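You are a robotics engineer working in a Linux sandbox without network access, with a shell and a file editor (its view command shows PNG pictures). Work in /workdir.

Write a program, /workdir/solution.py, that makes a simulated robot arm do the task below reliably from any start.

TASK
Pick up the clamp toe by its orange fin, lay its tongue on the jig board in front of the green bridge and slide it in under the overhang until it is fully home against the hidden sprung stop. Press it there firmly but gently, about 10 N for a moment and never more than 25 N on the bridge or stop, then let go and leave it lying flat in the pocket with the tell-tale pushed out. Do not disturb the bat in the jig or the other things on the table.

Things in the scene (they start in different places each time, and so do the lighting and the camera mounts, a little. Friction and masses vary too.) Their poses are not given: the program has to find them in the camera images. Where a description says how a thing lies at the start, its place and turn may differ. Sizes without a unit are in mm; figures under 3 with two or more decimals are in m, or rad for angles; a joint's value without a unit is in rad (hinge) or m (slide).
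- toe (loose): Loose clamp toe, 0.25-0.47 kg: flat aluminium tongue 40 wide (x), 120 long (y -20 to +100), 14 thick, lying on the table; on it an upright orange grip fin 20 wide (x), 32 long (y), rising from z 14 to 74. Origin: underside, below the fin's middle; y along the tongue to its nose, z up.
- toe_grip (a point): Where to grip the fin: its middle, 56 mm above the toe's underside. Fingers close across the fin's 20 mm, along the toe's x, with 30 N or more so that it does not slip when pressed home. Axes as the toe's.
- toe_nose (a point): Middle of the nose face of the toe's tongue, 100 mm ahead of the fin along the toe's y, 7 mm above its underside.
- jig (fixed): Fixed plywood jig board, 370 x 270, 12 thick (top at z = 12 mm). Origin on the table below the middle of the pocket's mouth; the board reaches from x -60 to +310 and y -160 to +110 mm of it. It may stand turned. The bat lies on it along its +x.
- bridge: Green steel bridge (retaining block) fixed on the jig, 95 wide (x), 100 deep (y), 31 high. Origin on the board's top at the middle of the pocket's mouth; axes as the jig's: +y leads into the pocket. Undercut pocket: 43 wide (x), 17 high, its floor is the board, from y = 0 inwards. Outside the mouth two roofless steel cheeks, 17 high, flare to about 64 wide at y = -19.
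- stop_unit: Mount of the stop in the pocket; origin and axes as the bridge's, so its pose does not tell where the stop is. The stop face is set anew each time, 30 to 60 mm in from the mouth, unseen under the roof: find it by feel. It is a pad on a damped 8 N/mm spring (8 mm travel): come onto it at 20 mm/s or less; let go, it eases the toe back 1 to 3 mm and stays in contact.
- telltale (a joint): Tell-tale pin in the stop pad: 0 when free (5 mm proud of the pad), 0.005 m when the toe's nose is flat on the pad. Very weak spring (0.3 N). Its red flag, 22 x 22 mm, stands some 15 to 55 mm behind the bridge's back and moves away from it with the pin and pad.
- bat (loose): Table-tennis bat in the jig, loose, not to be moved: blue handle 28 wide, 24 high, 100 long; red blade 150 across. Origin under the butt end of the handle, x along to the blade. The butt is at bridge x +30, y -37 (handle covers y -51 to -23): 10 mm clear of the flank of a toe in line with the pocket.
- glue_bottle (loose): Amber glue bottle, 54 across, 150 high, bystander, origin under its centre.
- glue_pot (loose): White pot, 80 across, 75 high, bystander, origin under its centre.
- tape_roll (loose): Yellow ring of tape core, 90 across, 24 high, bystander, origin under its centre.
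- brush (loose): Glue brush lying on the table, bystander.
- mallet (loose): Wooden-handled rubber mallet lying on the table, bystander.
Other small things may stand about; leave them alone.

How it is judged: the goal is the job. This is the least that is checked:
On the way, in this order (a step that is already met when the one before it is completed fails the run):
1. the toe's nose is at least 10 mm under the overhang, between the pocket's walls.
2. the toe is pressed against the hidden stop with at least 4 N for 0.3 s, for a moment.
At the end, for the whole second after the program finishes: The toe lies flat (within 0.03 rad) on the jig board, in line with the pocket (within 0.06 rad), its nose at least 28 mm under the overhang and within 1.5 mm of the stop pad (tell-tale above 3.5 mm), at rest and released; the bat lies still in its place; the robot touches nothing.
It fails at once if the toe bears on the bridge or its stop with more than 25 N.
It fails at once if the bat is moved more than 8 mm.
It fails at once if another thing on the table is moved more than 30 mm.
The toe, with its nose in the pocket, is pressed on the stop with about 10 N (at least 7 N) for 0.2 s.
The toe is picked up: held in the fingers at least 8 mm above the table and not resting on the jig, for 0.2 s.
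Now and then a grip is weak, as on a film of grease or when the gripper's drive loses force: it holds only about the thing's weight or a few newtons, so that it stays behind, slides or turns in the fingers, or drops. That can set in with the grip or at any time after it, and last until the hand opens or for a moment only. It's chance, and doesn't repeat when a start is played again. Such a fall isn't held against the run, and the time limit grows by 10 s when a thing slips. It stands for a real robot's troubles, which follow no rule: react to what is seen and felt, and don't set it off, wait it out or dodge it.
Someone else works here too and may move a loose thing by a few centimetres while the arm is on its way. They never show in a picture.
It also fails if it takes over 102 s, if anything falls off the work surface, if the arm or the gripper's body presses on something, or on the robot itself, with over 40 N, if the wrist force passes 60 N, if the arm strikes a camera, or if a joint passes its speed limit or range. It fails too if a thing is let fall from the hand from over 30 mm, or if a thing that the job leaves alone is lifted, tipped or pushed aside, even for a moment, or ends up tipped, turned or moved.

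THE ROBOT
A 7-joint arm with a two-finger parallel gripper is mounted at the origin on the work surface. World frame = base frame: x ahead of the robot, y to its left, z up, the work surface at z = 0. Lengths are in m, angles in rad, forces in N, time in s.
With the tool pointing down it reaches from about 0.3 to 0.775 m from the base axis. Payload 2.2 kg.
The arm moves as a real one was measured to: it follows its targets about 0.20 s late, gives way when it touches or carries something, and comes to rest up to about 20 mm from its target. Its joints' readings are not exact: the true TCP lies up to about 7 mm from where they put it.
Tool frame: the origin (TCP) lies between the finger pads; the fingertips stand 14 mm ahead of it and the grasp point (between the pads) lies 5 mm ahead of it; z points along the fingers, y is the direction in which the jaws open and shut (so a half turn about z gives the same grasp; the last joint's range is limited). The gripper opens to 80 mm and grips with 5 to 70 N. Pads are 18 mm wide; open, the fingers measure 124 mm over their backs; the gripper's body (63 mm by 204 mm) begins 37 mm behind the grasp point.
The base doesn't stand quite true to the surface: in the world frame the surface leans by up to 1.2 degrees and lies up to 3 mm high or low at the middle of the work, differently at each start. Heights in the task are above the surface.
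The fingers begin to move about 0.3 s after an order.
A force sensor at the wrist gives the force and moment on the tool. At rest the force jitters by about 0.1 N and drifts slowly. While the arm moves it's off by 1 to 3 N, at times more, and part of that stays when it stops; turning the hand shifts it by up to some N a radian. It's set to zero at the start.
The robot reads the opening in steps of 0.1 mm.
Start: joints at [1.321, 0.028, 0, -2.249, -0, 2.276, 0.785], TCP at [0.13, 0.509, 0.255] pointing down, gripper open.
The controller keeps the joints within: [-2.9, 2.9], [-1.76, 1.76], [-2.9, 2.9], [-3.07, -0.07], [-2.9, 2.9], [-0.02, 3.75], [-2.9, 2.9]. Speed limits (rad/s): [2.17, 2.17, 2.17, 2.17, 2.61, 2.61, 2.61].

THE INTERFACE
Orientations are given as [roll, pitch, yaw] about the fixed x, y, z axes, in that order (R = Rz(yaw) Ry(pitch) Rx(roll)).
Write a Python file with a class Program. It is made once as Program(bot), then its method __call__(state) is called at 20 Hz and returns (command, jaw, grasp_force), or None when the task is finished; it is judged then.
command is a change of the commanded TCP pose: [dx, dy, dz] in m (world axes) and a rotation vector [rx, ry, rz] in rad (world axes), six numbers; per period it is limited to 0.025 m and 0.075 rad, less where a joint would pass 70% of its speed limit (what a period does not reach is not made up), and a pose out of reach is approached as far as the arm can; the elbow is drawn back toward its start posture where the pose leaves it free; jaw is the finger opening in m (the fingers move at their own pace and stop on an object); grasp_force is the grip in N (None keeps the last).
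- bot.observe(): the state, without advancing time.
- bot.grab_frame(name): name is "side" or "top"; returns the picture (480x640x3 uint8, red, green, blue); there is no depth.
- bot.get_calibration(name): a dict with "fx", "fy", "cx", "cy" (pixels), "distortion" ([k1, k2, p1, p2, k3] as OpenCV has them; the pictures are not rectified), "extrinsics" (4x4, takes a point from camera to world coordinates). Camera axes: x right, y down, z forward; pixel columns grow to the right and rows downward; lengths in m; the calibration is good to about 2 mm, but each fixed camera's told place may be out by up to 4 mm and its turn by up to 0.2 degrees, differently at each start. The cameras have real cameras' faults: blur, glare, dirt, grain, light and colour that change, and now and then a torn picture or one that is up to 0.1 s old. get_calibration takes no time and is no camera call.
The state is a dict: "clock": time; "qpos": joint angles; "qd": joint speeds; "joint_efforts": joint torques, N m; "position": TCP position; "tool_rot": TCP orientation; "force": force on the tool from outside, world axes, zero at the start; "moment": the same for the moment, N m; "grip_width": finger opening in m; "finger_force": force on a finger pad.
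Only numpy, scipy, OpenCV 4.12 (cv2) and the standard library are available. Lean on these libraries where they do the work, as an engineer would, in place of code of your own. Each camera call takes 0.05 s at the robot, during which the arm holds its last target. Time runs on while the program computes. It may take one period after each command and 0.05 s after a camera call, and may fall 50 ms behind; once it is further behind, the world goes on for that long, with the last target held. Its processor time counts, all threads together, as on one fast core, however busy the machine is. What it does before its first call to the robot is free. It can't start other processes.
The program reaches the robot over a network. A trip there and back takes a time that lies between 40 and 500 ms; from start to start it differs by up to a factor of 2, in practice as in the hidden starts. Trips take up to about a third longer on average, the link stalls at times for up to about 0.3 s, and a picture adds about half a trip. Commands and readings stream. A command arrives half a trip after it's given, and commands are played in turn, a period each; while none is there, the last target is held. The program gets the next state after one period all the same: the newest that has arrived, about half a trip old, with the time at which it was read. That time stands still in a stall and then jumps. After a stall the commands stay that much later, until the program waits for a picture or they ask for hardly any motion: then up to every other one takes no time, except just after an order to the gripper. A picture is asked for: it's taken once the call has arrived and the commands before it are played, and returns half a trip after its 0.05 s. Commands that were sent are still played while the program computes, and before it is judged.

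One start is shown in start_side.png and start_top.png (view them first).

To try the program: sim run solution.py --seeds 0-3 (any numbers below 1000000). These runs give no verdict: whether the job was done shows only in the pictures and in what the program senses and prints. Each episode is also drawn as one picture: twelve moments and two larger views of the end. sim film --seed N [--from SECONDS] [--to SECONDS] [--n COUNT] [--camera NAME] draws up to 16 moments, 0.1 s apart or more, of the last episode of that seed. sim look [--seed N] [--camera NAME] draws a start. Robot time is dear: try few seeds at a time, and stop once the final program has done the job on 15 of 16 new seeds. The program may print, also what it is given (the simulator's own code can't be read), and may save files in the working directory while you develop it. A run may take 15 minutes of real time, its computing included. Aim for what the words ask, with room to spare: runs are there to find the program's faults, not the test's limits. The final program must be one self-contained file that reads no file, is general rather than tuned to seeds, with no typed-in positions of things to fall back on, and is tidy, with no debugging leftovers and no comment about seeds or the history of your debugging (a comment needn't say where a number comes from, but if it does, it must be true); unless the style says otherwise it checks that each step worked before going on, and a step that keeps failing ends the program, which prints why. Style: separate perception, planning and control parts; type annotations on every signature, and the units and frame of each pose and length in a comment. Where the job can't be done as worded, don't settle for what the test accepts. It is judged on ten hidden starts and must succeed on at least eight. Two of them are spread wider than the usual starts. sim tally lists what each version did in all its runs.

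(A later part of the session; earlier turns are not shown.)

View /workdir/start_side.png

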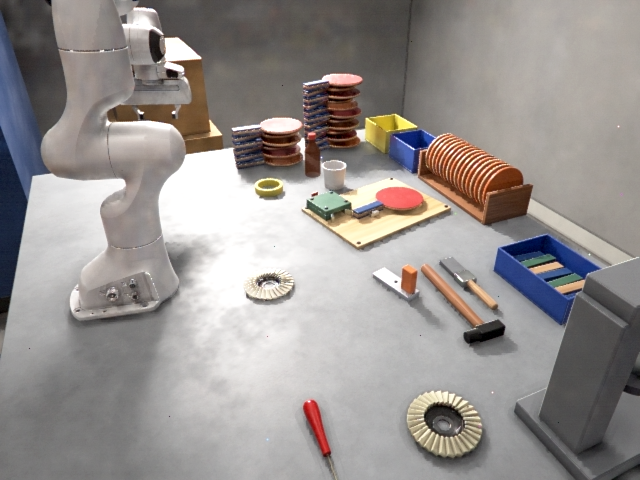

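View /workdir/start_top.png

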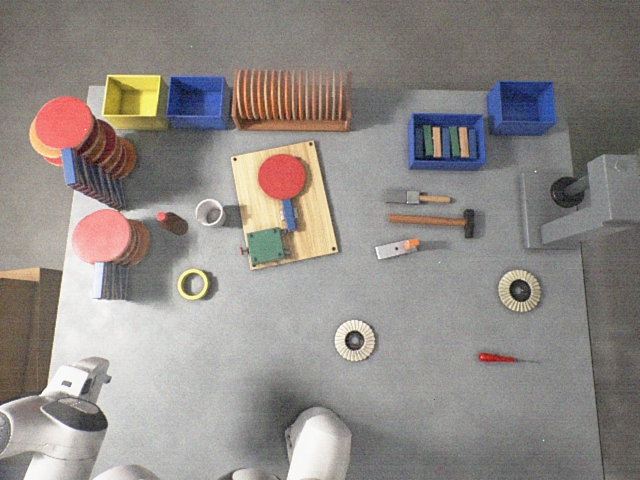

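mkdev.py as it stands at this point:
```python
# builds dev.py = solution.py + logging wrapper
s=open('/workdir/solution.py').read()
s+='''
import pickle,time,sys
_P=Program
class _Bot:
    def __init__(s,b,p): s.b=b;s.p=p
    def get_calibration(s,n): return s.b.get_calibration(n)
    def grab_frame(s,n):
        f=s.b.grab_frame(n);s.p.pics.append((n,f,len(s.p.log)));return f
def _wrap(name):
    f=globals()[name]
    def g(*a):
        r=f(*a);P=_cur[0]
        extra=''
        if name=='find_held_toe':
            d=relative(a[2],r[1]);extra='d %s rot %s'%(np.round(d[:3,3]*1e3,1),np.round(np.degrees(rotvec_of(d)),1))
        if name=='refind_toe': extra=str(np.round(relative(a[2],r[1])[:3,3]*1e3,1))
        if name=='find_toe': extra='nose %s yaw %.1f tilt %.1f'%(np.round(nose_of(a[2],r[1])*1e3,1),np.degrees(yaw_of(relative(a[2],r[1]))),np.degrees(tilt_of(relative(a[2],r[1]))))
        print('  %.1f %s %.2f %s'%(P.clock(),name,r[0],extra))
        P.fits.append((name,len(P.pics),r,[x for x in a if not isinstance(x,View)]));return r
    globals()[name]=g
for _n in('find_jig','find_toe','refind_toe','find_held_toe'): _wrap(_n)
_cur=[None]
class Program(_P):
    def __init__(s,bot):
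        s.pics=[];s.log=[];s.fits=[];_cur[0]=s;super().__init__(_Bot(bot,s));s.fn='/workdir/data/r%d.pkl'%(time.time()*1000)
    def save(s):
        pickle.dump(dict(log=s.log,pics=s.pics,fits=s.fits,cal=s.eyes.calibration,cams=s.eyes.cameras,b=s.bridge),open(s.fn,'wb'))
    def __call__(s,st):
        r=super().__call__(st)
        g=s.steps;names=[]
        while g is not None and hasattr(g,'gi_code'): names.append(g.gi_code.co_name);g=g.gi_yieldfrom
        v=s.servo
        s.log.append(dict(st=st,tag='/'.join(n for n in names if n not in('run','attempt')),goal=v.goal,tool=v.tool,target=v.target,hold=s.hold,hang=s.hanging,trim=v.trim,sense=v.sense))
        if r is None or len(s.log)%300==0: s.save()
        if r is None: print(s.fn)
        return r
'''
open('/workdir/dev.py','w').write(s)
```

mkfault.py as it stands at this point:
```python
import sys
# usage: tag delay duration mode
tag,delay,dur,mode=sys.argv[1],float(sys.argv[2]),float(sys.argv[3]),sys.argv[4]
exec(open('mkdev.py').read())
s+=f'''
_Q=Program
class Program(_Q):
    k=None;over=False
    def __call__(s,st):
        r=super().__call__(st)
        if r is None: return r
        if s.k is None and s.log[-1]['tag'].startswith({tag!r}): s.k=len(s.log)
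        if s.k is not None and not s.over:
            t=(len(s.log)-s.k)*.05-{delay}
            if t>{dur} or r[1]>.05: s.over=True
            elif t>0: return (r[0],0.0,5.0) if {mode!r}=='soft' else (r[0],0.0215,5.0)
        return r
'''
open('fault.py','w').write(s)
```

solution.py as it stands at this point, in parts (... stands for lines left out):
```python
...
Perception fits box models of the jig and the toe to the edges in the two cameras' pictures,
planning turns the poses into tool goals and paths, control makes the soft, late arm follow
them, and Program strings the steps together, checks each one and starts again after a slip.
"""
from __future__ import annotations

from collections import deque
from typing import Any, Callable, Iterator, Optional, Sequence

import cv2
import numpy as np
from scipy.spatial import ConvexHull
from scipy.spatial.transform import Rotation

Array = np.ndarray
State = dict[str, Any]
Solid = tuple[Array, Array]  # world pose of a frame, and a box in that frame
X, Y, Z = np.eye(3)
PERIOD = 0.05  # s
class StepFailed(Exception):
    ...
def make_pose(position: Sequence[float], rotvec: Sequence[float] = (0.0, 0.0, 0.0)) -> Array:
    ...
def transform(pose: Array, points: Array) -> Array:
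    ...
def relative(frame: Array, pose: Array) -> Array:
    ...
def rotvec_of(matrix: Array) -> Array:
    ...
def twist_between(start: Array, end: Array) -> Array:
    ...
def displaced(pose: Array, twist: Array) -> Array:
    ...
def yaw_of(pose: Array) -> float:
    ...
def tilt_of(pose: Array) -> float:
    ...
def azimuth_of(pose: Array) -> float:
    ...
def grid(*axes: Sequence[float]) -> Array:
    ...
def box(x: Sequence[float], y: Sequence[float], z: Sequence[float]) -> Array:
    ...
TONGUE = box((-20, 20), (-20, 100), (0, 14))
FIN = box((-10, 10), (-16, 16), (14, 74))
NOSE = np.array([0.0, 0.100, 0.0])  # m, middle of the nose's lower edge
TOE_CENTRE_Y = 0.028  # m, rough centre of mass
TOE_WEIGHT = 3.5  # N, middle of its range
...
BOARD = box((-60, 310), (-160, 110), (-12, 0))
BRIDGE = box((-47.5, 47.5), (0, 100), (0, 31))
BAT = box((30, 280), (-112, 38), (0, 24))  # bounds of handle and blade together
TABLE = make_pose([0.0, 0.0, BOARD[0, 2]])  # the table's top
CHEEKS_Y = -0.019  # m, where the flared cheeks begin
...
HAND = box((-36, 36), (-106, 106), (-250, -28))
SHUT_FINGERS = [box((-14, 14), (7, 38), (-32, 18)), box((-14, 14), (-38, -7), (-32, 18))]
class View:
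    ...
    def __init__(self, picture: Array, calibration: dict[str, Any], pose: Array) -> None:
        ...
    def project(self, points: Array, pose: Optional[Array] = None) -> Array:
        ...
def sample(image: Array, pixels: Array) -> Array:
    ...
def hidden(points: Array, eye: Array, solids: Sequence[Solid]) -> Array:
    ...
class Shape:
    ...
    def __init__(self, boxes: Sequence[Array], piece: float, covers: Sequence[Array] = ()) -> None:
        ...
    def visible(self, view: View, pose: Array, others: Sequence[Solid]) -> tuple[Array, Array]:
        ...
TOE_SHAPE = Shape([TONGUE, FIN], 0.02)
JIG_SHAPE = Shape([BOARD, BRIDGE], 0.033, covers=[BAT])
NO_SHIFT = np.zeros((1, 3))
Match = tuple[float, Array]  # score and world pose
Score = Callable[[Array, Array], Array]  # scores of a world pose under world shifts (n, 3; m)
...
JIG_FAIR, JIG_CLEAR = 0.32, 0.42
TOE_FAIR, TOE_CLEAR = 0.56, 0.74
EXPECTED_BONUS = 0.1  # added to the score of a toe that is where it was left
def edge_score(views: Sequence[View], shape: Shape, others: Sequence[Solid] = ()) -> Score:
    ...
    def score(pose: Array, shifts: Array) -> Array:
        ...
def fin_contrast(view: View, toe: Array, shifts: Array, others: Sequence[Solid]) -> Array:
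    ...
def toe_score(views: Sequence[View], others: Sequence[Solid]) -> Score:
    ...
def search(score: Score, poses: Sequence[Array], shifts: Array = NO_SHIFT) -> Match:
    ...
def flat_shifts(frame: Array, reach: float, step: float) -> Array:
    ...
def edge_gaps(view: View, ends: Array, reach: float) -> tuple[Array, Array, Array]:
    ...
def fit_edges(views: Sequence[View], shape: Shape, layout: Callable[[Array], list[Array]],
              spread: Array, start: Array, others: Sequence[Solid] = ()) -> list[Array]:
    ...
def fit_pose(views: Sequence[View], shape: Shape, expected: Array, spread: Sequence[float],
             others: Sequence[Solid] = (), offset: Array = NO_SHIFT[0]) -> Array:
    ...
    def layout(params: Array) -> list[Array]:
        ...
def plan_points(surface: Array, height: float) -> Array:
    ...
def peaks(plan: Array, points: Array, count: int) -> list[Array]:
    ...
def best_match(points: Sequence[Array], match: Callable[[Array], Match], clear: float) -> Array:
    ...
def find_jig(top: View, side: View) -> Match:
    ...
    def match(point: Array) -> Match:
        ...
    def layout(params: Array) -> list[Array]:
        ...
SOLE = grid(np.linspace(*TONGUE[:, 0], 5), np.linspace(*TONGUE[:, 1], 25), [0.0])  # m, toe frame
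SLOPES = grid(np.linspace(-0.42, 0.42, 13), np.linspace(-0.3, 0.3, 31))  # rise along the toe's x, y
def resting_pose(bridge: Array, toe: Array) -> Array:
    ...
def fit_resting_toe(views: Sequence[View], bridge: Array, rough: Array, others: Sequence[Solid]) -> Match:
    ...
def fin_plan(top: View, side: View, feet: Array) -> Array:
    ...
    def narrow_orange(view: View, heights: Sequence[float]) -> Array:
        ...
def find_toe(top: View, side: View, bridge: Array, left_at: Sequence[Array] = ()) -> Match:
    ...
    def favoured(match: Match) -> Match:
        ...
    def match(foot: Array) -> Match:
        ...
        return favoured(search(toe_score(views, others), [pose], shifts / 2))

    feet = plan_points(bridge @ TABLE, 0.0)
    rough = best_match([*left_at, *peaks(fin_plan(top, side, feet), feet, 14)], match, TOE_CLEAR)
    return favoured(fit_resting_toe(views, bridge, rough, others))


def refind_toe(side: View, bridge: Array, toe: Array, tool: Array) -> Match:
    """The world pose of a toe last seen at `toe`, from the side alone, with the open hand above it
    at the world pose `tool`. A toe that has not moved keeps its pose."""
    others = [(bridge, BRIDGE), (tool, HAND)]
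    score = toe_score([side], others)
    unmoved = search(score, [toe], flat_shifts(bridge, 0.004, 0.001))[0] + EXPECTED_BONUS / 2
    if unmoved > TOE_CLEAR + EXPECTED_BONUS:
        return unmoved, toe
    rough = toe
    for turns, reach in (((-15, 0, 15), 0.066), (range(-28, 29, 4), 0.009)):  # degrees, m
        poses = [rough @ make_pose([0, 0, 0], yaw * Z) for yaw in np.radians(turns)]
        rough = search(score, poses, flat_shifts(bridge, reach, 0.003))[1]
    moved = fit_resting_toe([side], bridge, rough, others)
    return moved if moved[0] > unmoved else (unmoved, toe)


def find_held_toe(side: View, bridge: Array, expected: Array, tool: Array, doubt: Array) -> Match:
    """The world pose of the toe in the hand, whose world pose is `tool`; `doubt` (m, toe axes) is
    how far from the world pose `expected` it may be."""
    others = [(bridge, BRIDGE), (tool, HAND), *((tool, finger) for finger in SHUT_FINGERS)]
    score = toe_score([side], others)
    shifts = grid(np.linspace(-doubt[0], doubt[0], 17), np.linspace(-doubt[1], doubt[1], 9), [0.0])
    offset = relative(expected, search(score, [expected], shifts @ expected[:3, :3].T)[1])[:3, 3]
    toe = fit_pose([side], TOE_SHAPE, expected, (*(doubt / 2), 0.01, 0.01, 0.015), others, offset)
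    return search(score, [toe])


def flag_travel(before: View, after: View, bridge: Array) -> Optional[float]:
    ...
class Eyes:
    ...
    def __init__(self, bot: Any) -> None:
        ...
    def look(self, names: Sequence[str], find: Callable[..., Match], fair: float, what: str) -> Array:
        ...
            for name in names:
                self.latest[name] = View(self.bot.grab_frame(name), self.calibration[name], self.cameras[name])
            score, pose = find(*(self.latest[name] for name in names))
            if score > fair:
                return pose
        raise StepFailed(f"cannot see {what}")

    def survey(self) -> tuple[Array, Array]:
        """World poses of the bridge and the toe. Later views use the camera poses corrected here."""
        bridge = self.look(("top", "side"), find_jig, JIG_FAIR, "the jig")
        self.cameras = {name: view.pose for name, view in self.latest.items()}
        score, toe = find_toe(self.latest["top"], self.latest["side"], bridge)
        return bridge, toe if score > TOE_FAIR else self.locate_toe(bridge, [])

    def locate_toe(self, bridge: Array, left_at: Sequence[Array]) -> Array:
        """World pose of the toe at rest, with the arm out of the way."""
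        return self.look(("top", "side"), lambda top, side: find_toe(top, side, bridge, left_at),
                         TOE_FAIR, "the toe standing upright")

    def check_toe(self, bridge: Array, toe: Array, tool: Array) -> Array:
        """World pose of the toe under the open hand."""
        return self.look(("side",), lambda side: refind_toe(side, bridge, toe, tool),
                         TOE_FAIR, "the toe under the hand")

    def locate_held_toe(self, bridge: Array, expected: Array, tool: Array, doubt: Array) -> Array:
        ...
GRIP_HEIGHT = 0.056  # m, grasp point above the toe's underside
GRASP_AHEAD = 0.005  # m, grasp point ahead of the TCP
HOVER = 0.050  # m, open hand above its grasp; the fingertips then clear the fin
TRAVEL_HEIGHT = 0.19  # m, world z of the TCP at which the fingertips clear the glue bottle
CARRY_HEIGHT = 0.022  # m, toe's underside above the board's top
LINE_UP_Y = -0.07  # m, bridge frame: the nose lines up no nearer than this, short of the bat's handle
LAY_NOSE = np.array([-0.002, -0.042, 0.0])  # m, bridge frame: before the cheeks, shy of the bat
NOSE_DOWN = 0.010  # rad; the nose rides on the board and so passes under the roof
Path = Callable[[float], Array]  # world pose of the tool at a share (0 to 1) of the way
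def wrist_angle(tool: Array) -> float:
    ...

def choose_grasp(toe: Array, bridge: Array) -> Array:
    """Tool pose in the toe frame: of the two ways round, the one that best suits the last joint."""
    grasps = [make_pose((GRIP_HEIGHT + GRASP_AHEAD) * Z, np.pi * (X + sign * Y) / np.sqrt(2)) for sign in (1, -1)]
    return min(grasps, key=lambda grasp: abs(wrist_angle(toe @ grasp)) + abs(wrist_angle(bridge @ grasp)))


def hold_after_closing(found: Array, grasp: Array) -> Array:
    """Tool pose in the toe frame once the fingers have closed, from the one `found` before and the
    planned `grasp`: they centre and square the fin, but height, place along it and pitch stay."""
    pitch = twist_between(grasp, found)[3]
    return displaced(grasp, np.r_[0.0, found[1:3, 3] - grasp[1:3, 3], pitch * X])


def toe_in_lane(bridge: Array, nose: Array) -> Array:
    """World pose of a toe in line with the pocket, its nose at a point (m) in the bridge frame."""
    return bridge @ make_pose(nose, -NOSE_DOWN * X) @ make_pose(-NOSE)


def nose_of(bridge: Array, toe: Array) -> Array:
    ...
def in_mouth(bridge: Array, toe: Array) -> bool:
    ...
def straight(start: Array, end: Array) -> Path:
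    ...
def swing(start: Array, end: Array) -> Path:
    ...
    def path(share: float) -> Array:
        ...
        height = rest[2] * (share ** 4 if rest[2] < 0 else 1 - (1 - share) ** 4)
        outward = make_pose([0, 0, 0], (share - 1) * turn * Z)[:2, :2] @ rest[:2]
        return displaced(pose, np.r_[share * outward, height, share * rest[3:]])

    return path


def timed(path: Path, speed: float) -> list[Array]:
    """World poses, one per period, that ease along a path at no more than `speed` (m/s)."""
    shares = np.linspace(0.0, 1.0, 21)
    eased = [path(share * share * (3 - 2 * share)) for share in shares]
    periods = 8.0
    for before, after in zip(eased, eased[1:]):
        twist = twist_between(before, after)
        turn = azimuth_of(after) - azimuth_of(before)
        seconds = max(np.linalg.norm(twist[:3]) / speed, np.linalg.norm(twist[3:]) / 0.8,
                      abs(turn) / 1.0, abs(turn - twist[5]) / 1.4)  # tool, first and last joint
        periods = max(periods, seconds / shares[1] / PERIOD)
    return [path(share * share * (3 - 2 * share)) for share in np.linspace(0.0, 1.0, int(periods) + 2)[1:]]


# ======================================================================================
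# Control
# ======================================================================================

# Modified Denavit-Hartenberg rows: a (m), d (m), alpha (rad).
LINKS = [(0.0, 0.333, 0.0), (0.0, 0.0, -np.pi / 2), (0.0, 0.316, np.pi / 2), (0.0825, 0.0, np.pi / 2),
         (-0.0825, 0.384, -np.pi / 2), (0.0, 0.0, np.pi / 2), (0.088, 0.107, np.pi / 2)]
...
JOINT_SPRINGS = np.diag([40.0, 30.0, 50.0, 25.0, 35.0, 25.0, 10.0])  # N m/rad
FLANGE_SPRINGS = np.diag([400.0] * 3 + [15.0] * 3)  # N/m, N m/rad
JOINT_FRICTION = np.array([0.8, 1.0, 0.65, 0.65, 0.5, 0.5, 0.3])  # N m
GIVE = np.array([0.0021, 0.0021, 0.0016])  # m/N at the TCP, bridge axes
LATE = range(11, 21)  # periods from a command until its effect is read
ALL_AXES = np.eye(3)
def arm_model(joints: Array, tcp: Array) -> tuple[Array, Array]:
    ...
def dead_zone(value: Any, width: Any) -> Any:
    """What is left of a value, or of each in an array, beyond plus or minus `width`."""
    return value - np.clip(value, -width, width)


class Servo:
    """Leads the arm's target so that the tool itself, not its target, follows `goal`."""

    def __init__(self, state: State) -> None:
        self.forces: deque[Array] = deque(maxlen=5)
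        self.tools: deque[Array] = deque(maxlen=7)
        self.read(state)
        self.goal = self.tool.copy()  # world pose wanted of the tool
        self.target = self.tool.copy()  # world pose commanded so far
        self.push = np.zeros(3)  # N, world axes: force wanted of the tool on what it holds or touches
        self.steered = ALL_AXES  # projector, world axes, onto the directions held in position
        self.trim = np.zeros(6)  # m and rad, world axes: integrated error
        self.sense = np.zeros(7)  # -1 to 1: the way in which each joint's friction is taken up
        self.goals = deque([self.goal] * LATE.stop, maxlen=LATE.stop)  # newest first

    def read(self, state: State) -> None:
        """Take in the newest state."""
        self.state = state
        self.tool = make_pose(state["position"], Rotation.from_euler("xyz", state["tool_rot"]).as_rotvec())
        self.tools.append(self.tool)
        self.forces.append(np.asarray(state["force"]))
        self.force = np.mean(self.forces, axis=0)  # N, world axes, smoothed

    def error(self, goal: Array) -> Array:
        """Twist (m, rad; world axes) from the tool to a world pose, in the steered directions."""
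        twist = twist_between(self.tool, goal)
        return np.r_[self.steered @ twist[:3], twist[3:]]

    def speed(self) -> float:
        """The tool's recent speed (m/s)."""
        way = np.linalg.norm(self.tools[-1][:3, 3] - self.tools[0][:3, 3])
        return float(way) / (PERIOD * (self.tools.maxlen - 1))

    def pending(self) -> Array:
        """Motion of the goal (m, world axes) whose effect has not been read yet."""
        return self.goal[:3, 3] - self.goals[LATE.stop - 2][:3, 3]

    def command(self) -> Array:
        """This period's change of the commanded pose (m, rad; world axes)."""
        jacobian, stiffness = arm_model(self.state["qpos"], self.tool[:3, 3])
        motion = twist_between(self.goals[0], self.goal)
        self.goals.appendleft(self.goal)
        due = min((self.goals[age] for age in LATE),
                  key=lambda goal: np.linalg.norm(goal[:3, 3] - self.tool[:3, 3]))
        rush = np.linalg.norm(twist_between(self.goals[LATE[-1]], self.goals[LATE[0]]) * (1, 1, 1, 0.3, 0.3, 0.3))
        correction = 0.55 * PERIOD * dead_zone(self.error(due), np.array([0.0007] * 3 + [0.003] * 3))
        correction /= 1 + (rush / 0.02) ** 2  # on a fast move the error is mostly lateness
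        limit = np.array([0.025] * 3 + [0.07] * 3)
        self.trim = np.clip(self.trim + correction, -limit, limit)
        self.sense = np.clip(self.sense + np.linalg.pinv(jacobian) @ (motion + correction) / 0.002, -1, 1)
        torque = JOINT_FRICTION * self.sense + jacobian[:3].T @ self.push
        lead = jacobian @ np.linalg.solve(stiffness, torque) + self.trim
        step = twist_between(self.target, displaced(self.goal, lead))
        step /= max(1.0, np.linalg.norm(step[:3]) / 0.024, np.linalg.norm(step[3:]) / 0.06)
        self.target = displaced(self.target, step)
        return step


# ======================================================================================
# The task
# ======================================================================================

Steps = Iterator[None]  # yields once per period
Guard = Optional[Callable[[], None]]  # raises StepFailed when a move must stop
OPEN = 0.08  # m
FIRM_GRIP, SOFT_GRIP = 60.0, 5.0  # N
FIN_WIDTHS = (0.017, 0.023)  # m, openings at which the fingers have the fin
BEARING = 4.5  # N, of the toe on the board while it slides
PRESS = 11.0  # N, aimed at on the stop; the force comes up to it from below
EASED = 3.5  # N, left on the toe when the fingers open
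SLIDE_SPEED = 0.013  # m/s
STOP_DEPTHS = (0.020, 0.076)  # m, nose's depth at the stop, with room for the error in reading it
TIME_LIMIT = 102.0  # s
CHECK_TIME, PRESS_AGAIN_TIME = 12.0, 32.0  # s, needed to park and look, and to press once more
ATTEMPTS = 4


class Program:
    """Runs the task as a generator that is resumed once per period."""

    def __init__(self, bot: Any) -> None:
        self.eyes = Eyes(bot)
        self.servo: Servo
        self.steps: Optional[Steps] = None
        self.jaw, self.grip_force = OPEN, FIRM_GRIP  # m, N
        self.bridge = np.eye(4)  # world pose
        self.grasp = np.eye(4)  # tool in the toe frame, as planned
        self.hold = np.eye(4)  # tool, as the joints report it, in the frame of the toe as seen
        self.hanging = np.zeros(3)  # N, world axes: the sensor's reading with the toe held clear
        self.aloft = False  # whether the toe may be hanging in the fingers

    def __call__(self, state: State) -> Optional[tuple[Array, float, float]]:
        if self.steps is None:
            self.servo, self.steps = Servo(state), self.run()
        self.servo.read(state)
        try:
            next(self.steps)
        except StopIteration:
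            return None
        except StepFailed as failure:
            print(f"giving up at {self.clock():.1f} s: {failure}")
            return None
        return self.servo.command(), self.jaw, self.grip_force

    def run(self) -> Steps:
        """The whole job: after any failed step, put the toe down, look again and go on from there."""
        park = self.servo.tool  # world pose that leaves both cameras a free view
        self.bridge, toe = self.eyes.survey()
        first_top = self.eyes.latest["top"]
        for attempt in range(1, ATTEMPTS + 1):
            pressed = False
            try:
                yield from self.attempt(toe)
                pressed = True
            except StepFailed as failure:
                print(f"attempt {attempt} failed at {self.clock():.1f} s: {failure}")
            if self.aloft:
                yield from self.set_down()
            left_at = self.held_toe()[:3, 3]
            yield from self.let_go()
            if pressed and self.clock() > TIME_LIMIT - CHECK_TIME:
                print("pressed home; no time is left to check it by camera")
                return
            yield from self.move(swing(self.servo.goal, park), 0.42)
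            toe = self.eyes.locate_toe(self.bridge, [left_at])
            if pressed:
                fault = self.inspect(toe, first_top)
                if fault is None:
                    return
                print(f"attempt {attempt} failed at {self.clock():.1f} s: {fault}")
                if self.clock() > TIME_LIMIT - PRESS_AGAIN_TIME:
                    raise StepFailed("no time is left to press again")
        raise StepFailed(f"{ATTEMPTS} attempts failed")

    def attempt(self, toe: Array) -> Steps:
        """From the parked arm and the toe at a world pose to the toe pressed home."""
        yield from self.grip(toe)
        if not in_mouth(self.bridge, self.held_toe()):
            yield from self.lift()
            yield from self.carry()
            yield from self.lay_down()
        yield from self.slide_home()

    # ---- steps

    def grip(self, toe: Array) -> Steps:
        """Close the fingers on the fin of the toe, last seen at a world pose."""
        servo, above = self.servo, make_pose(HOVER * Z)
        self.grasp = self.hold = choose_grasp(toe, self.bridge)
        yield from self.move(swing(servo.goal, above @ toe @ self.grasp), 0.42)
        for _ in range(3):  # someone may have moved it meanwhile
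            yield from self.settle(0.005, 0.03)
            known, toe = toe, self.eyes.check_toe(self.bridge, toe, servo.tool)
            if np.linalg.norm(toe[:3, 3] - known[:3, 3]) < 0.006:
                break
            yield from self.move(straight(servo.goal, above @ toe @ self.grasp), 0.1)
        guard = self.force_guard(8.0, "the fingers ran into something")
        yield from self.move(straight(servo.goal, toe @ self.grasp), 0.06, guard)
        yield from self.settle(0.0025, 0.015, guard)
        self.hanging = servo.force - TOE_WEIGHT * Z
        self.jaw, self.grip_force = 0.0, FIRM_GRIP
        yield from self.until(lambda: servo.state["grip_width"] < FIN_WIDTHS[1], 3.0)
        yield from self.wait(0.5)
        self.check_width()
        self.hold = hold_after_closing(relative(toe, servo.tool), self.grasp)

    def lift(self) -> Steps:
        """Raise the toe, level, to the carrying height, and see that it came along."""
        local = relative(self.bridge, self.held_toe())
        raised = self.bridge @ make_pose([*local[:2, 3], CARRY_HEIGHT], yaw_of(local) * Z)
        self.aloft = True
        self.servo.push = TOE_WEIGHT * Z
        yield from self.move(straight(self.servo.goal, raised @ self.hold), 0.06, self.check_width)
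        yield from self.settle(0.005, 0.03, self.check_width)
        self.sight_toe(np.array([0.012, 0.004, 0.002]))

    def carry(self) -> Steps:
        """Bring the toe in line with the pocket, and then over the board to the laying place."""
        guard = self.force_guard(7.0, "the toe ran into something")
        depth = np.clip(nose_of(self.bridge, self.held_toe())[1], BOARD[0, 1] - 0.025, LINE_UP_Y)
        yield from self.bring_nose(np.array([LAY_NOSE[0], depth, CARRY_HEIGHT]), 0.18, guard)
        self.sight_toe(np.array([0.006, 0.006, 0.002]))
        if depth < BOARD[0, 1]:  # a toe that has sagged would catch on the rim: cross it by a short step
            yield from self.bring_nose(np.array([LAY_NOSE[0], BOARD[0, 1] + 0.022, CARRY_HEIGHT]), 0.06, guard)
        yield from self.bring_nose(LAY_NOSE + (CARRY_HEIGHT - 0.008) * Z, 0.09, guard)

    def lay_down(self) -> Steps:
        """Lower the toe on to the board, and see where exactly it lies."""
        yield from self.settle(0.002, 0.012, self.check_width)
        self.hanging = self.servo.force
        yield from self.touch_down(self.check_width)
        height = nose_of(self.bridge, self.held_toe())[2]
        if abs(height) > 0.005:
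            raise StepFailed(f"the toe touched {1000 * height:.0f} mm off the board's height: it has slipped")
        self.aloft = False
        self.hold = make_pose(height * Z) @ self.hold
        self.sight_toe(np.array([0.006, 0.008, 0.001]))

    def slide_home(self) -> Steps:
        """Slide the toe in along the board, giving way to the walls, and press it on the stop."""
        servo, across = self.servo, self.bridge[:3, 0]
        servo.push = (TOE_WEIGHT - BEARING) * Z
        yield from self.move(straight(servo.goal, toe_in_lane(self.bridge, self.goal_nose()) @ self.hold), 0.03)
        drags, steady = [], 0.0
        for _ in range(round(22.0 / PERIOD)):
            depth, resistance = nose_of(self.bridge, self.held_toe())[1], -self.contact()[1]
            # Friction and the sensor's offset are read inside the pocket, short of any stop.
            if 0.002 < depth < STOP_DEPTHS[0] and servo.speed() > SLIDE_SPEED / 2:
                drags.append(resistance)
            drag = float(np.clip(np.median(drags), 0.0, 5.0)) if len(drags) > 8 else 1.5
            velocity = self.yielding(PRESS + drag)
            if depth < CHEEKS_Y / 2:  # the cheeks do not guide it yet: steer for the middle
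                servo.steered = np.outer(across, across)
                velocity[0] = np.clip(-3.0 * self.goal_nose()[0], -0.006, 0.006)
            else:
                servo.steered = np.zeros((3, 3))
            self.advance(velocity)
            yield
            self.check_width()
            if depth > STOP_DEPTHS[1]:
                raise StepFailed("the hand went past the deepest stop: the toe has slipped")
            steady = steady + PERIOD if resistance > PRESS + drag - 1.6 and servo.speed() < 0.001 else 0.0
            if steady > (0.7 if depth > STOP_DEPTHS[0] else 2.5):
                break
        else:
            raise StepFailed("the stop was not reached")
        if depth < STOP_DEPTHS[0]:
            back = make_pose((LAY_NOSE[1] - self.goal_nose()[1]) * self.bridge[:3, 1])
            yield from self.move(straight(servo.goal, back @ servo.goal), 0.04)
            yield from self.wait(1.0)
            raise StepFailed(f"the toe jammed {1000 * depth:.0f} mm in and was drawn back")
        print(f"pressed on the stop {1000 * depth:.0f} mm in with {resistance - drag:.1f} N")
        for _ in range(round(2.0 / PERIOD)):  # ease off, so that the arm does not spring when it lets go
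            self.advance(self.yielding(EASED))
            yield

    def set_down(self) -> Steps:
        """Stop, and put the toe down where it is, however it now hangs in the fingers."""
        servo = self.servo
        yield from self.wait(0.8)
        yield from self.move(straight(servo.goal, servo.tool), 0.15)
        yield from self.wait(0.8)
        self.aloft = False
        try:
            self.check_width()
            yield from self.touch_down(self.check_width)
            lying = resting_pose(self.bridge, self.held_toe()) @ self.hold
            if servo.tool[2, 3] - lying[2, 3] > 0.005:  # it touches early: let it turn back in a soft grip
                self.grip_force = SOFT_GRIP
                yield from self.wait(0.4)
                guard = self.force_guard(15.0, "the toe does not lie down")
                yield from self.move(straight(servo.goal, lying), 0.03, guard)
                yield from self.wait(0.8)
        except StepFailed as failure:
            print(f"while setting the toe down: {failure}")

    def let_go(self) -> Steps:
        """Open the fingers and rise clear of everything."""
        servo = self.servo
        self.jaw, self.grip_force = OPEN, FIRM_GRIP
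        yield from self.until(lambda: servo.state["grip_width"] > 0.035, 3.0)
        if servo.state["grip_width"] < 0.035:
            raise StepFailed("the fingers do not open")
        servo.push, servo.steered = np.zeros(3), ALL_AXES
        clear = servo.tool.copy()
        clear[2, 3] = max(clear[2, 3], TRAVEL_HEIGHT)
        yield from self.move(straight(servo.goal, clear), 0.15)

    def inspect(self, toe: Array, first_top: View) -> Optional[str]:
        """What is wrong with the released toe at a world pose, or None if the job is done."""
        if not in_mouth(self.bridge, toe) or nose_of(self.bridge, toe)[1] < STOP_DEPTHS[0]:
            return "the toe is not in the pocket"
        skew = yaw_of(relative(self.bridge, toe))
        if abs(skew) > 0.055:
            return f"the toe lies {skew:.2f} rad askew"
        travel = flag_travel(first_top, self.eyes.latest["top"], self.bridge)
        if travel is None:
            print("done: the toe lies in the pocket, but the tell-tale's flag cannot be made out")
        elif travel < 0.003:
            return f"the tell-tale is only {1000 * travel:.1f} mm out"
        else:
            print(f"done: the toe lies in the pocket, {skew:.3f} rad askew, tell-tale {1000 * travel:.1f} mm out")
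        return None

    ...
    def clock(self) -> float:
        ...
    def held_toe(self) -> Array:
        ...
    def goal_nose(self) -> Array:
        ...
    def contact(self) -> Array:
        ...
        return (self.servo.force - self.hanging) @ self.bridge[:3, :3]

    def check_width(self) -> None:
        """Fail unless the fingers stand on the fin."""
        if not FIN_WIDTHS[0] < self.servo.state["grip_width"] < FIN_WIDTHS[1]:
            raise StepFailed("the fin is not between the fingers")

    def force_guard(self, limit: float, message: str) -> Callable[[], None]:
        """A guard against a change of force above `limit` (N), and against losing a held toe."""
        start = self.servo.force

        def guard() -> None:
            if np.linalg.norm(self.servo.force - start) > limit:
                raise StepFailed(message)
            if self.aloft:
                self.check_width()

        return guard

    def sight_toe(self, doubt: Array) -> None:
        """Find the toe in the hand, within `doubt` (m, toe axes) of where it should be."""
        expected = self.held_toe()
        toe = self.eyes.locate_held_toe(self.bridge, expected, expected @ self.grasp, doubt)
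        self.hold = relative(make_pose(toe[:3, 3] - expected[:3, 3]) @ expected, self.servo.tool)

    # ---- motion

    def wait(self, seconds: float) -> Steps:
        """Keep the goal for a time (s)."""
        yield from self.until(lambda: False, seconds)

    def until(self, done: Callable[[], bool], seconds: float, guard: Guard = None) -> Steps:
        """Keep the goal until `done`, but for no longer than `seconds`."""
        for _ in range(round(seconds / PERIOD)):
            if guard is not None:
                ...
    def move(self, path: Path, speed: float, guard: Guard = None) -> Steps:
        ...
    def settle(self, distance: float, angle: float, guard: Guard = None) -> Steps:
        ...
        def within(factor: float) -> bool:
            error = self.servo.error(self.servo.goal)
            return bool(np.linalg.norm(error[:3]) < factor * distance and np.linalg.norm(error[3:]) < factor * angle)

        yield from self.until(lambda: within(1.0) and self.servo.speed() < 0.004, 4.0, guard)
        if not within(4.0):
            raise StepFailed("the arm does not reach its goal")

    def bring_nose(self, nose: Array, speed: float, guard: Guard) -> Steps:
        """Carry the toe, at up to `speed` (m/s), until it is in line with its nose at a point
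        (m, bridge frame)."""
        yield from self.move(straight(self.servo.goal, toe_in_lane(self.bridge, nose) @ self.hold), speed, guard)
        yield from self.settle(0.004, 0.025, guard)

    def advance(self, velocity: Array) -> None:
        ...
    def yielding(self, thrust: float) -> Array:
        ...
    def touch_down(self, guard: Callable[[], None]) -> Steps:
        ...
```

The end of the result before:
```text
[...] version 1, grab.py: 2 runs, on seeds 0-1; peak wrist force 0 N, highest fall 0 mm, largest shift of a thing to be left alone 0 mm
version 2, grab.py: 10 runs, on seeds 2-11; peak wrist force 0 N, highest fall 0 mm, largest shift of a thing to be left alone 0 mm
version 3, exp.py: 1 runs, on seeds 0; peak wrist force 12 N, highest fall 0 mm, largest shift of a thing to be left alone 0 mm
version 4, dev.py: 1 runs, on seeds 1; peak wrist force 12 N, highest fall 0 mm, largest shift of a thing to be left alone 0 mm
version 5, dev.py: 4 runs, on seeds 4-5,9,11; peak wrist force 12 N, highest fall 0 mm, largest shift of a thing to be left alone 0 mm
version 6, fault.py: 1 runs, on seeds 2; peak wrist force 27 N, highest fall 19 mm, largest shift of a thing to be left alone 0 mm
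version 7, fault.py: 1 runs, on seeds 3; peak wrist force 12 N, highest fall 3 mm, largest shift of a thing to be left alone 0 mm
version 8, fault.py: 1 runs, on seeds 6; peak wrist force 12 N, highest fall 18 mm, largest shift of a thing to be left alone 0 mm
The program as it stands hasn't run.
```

```bash
cd /workdir; python3 - <<'E'
s=open('solution.py').read()
def rep(a,b,n=1):
    global s
    assert s.count(a)==n,(a,s.count(a)); s=s.replace(a,b)
def between(a,b,new):
    global s
    i=s.index(a);j=s.index(b,i);s=s[:i]+new+s[j:]
between("def refind_toe","def find_held_toe",'''def find_toe_near(side: View, bridge: Array, toe: Array, tool: Array) -> Match:
    """The world pose of a toe that rests within some centimetres of the world pose `toe`, from the
    side alone, with the open hand at the world pose `tool`."""
    others = [(bridge, BRIDGE), (tool, HAND)]
    for turns, reach in (((-15, 0, 15), 0.066), (range(-28, 29, 4), 0.009)):  # degrees, m
        poses = [toe @ make_pose([0, 0, 0], yaw * Z) for yaw in np.radians(turns)]
        toe = search(toe_score([side], others), poses, flat_shifts(bridge, reach, 0.003))[1]
    return fit_resting_toe([side], bridge, toe, others)


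def refind_toe(side: View, bridge: Array, toe: Array, tool: Array) -> Match:
    """As find_toe_near, but a toe that has not moved keeps the pose it had."""
    score = toe_score([side], [(bridge, BRIDGE), (tool, HAND)])
    unmoved = search(score, [toe], flat_shifts(bridge, 0.004, 0.001))[0] + EXPECTED_BONUS / 2, toe
    if unmoved[0] > TOE_CLEAR + EXPECTED_BONUS:
        return unmoved
    return max(unmoved, find_toe_near(side, bridge, toe, tool), key=lambda match: match[0])


''')
between("    def look(","    def survey",'''    def view(self, name: str) -> View:
        """A fresh view from the named camera."""
        self.latest[name] = View(self.bot.grab_frame(name), self.calibration[name], self.cameras[name])
        return self.latest[name]

    def look(self, names: Sequence[str], find: Callable[..., Match], fair: float, what: str) -> Array:
        """World pose that `find` gets, with a score above `fair`, out of fresh views from the cameras."""
        for _ in range(3):
            score, pose = find(*map(self.view, names))
            if score > fair:
                return pose
        raise StepFailed(f"cannot see {what}")

''')
rep('''    def check_toe(''','''    def glance(self, bridge: Array, left: Array, tool: Array) -> Optional[Array]:
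        """World pose of a toe just left near the world pose `left`, if one look from the side shows
        it clearly, lying flat and clear of the cheeks."""
        score, toe = find_toe_near(self.view("side"), bridge, left, tool)
        local = relative(bridge, toe)
        plain = tilt_of(local) < 0.01 and transform(local, NOSE)[1] < CHEEKS_Y - 0.01
        return toe if score > TOE_CLEAR and plain else None

    def check_toe(''')
between("def timed(","# ====",'''def timed(path: Path, speed: float) -> list[Array]:
    """World poses, one per period, that follow a path at up to `speed` (m/s), easing in and out."""
    shares = np.linspace(0.0, 1.0, 21)
    poses, times = [path(share) for share in shares], [0.0]
    for before, after in zip(poses, poses[1:]):
        twist, turn = twist_between(before, after), azimuth_of(after) - azimuth_of(before)
        # The turns of the tool, the first joint and the last joint have limits (rad/s) of their own.
        times.append(times[-1] + max(np.linalg.norm(twist[:3]) / speed, np.linalg.norm(twist[3:]) / 0.6,
                                     abs(turn) / 0.95, abs(turn - twist[5]) / 1.35, 1e-4))
    steps = np.diff(np.interp(np.arange(0.0, times[-1] + PERIOD, PERIOD), times, shares))
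    ramp = np.hanning(8 + round(30 * speed))[1:-1]
    return [path(share) for share in np.cumsum(np.convolve(steps, ramp / ramp.sum()))]


''')
between("def hold_after_closing","def toe_in_lane",'''def hold_after_closing(found: Array, planned: Array) -> Array:
    """Tool pose in the toe frame once the fingers have closed, from the one `found` before and the
    `planned` one: they centre and square the fin, but height, place along it and pitch stay."""
    twist = twist_between(planned, found)
    return displaced(planned, twist * (0, 1, 1, 1, 0, 0))


''')
between("        for attempt in range(1, ATTEMPTS + 1):","    def attempt",'''        for attempt in range(1, ATTEMPTS + 1):
            try:
                yield from self.attempt(toe)
            except StepFailed as failure:
                print(f"attempt {attempt} failed at {self.clock():.1f} s: {failure}")
                toe = yield from self.recover()
                continue
            left = self.held_toe()
            yield from self.let_go(TRAVEL_HEIGHT)
            if self.clock() > TIME_LIMIT - CHECK_TIME:
                print("pressed home; no time is left to check it by camera")
                return
            toe = yield from self.look_from_afar(left)
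            fault = self.inspect(toe, first_top)
            if fault is None:
                return
            print(f"attempt {attempt} failed at {self.clock():.1f} s: {fault}")
            if self.clock() > TIME_LIMIT - PRESS_AGAIN_TIME:
                raise StepFailed("no time is left to press again")
        raise StepFailed(f"{ATTEMPTS} attempts failed")

''')
rep("        park = self.servo.tool  # world pose that leaves both cameras a free view\n","        self.park = self.servo.tool\n")
rep("        self.grasp = np.eye(4)  #","        self.park = np.eye(4)  # world pose of the tool that leaves both cameras a free view\n        self.grasp = np.eye(4)  #")
rep("From the parked arm and the toe","From the open hand and the toe")
rep('''    # ---- steps
''','''    def recover(self) -> Generator[None, None, Array]:
        """Put the toe down and let go of it; returns its world pose, found anew."""
        if self.aloft:
            yield from self.set_down()
        left = resting_pose(self.bridge, self.held_toe())
        yield from self.let_go(self.bridge[2, 3] + GRIP_HEIGHT + GRASP_AHEAD + HOVER)
        toe = None if in_mouth(self.bridge, left) else self.eyes.glance(self.bridge, left, self.servo.goal)
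        if toe is None:
            yield from self.rise(TRAVEL_HEIGHT)
            toe = yield from self.look_from_afar(left)
        return toe

    def look_from_afar(self, left: Array) -> Generator[None, None, Array]:
        """Park the arm; returns the world pose of the toe, which was left near the world pose `left`."""
        yield from self.move(swing(self.servo.goal, self.park), SWING_SPEED)
        return self.eyes.locate_toe(self.bridge, [left[:3, 3]])

    # ---- steps
''')
rep("Callable, Iterator","Callable, Generator, Iterator")
between("        self.grasp = self.hold =","    def lift",'''        self.grasp = choose_grasp(toe, self.bridge)
        # What an earlier grip showed of the arm's sideways error centres the fingers on the fin.
        self.hold = make_pose(np.clip(self.hold[0, 3], -0.01, 0.01) * X) @ self.grasp
        yield from self.move(swing(servo.goal, above @ toe @ self.hold), SWING_SPEED)
        for _ in range(3):  # someone may have moved it meanwhile
            yield from self.settle(0.006, 0.03)
            known, toe = toe, self.eyes.check_toe(self.bridge, toe, servo.tool)
            if np.linalg.norm(toe[:3, 3] - known[:3, 3]) < 0.006:
                break
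            yield from self.move(straight(servo.goal, above @ toe @ self.hold), 0.08)
        guard = self.force_guard(8.0, "the fingers ran into something")
        yield from self.move(straight(servo.goal, toe @ self.hold), 0.045, guard)
        yield from self.settle(0.0025, 0.015, guard)
        self.hanging = servo.force - TOE_WEIGHT * Z
        self.jaw = 0.0
        yield from self.until(lambda: servo.state["grip_width"] < FIN_WIDTHS[1], 3.0)
        yield from self.wait(0.5)
        self.check_width()
        self.hold = hold_after_closing(relative(toe, servo.tool), self.hold)
        self.weak_time = 0.0

''')
rep("0.06, self.check_width)\n        yield from self.settle(0.005, 0.03, self.check_width)","0.05, self.check_grip)\n        yield from self.settle(0.005, 0.03, self.check_grip)")
between("        if depth < BOARD[0, 1]:","    def lay_down",'''        # Slowly, since a toe that has sagged unnoticed would catch on the board's rim.
        yield from self.bring_nose(LAY_NOSE + (CARRY_HEIGHT - 0.008) * Z, 0.035, guard)

''')
rep("0.18, guard","0.15, guard")
rep('guard = self.force_guard(7.0, "the toe ran','guard = self.force_guard(6.0, "the toe ran')
rep("self.settle(0.002, 0.012, self.check_width)\n        self.hanging = self.servo.force\n        yield from self.touch_down(self.check_width)","self.settle(0.0025, 0.012, self.check_grip)\n        self.hanging = self.servo.force\n        yield from self.touch_down(self.check_grip)")
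rep("            yield\n            self.check_width()\n            if depth >","            yield\n            self.check_grip()\n            if depth >")
between("    def set_down","    def inspect",'''    def set_down(self) -> Steps:
        """Come to rest and put the toe down where it is, however it now hangs in the fingers."""
        servo = self.servo
        self.aloft = False
        try:
            yield from self.until(lambda: False, 1.1, self.check_width)
            yield from self.touch_down(self.check_width)
            gap = (self.held_toe() - resting_pose(self.bridge, self.held_toe()))[2, 3]
            if gap > 0.005:  # it touches early: let it turn or slide back in a soft grip
                self.grip_force = SOFT_GRIP
                yield from self.wait(0.4)
                guard = self.force_guard(12.0, "it does not lie down")
                yield from self.move(straight(servo.goal, make_pose(-gap * Z) @ servo.goal), 0.025, guard)
                yield from self.until(lambda: False, 0.8, guard)
        except StepFailed as failure:
            print(f"while setting the toe down: {failure}")

    def let_go(self, height: float) -> Steps:
        """Open the fingers and rise to a height (m, world z of the TCP)."""
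        servo = self.servo
        self.jaw, self.grip_force = OPEN, FIRM_GRIP
        yield from self.until(lambda: servo.state["grip_width"] > 0.035, 3.0)
        if servo.state["grip_width"] < 0.035:
            raise StepFailed("the fingers do not open")
        servo.push, servo.steered, servo.goal = np.zeros(3), ALL_AXES, servo.tool
        yield from self.rise(height)

''')
rep('''    def force_guard(''','''    def check_grip(self) -> None:
        """Once per period: fail if the fin is lost, or the grip has been weak for long enough to let it
        slip. That takes longer once the board carries the toe."""
        self.check_width()
        self.weak_time = self.weak_time + PERIOD if self.servo.state["finger_force"] < WEAK_GRIP else 0.0
        if self.weak_time > (0.12 if self.aloft else 0.7):
            raise StepFailed("the grip has lost its force")

    def force_guard(''')
rep('''            if np.linalg.norm(self.servo.force - start) > limit:
                raise StepFailed(message)
            if self.aloft:
                self.check_width()''','''            if np.linalg.norm(self.servo.force - start) > limit:
                self.servo.goal = self.servo.tool  # takes back the motion that is still on its way
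                raise StepFailed(message)
            if self.aloft:
                self.check_grip()''')
rep("        self.aloft = False  # whether","        self.weak_time = 0.0  # s, for which the grip has been weak\n        self.aloft = False  # whether")
rep("FIRM_GRIP, SOFT_GRIP = 60.0, 5.0  # N","FIRM_GRIP, WEAK_GRIP, SOFT_GRIP = 60.0, 30.0, 5.0  # N: to hold, too little to hold, to let it slide")
rep("SLIDE_SPEED = 0.013  # m/s","SWING_SPEED, SLIDE_SPEED = 0.4, 0.013  # m/s")
rep("ATTEMPTS = 4","ATTEMPTS = 5")
rep('''    def bring_nose''','''    def rise(self, height: float) -> Steps:
        """Go straight up to a height (m, world z of the TCP), unless already there."""
        goal = self.servo.goal
        yield from self.move(straight(goal, make_pose(max(height - goal[2, 3], 0.0) * Z) @ goal), 0.13)

    def bring_nose''')
rep('''    def wait(self, seconds: float) -> Steps:
        """Keep the goal for a time (s)."""
        yield from self.until(lambda: False, seconds)''','''    def wait(self, seconds: float, guard: Guard = None) -> Steps:
        """Keep the goal for a time (s)."""
        yield from self.until(lambda: False, seconds, guard)''')
rep("self.until(lambda: False, 1.1, self.check_width)","self.wait(1.1, self.check_width)")
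rep("self.until(lambda: False, 0.8, guard)","self.wait(0.8, guard)")
open('solution.py','w').write(s)
m=open('mkdev.py').read().replace("'refind_toe','find_held_toe')","'refind_toe','find_held_toe','find_toe_near')").replace("if name=='refind_toe'","if name in('refind_toe','find_toe_near')")
open('mkdev.py','w').write(m)
E
python3 mkfault.py carry 1.0 1.0 soft; sim run fault.py --seeds 7
# grease-like: same fault but the finger force reading stays high
python3 mkfault.py carry 1.0 0.8 soft; sed -i 's/^        r=super().__call__(st)\n        if r is None//' fault.py; python3 - <<'E'
s=open('/workdir/fault.py').read()
s=s.replace("    def __call__(s,st):\n        r=super().__call__(st)\n        if r is None: return r","    def __call__(s,st):\n        st=dict(st,finger_force=60.)\n        r=super().__call__(st)\n        if r is None: return r")
open('/workdir/fault.py','w').write(s)
E
sim run fault.py --seeds 8
```

```text
seed 7: ran (72.79 s, 0.48 s of it while the program computed)
  peaks (forces smoothed over 0.04 s; joint_speed as a share of its limit): {'wrist_N': 13.64, 'joint_speed': 0.37}
  printed:
      0.0 find_jig 0.56 
      0.0 find_toe 1.09 nose [ 160.4 -549.1  -10.2] yaw -26.9 tilt 0.0
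      7.8 refind_toe 1.19 [-0. -0. -0.]
      15.4 find_held_toe 0.94 d [-5.7 -0.1 -0.1] rot [ 0.   0.1 -0. ]
    attempt 1 failed at 18.0 s: the grip has lost its force
      26.1 find_toe_near 1.00 [1.  3.6 0. ]
      29.0 refind_toe 1.08 [-0.  0.  0.]
      36.5 find_held_toe 0.87 d [-0.3  0.3  0.1] rot [-0.  -0.1  0.1]
      39.6 find_held_toe 0.83 d [-0.4 -0.6 -0.1] rot [-0.  0.  0.]
      49.3 find_held_toe 0.78 d [-1.  -0.2 -0. ] rot [-0.  0.  0.]
    pressed on the stop 60 mm in with 11.0 N
      69.3 find_toe 0.90 nose [ 0.6 54.8 -0.8] yaw -0.4 tilt 0.0
    done: the toe lies in the pocket, -0.006 rad askew, tell-tale 4.5 mm out
    /workdir/data/r1799217829073.pkl
seed 7 drawn, picture: /workdir/pics/film_22_7.png
1 run
seed 8: ran (75.19 s, 0.29 s of it while the program computed)
  peaks (forces smoothed over 0.04 s; joint_speed as a share of its limit): {'wrist_N': 13.79, 'joint_speed': 0.41}; upsets: ['toe was moved 16 mm at 5.2 s']
  printed:
      0.0 find_jig 0.64 
      0.0 find_toe 1.12 nose [-129.1 -397.8  -10. ] yaw -44.3 tilt 0.1
      7.5 find_toe_near 1.06 [-0.4 17.6 -1.9]
      7.5 refind_toe 1.06 [-0.4 17.6 -1.9]
      10.2 refind_toe 1.13 [ 0. -0.  0.]
      17.5 find_held_toe 0.88 d [-2.   1.   0.2] rot [-0.   0.   0.1]
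      21.7 find_held_toe 0.68 d [ 1.3 -4.  -0.4] rot [ 0.1  0.  -0.2]
    attempt 1 failed at 25.0 s: the toe ran into something
      32.8 find_toe_near 0.95 [-0.1 -2.8 -1.7]
      36.6 refind_toe 1.00 [ 0.  0. -0.]
      43.9 find_held_toe 0.79 d [-1.4  1.2  0.3] rot [-0.1 -0.  -0. ]
      45.1 find_held_toe 0.78 d [1.4 1.9 0.4] rot [-0.  0. -0.]
      53.4 find_held_toe 0.76 d [-2.5 -3.2 -0.1] rot [ 0.  -0.1  0.1]
    pressed on the stop 44 mm in with 10.2 N
      72.1 find_toe 0.91 nose [ 1.7 41.1 -0.6] yaw -1.1 tilt 0.0
    done: the toe lies in the pocket, -0.019 rad askew, tell-tale 5.0 mm out
    /workdir/data/r1799217924932.pkl
seed 8 drawn, picture: /workdir/pics/film_23_8.png
1 run
```

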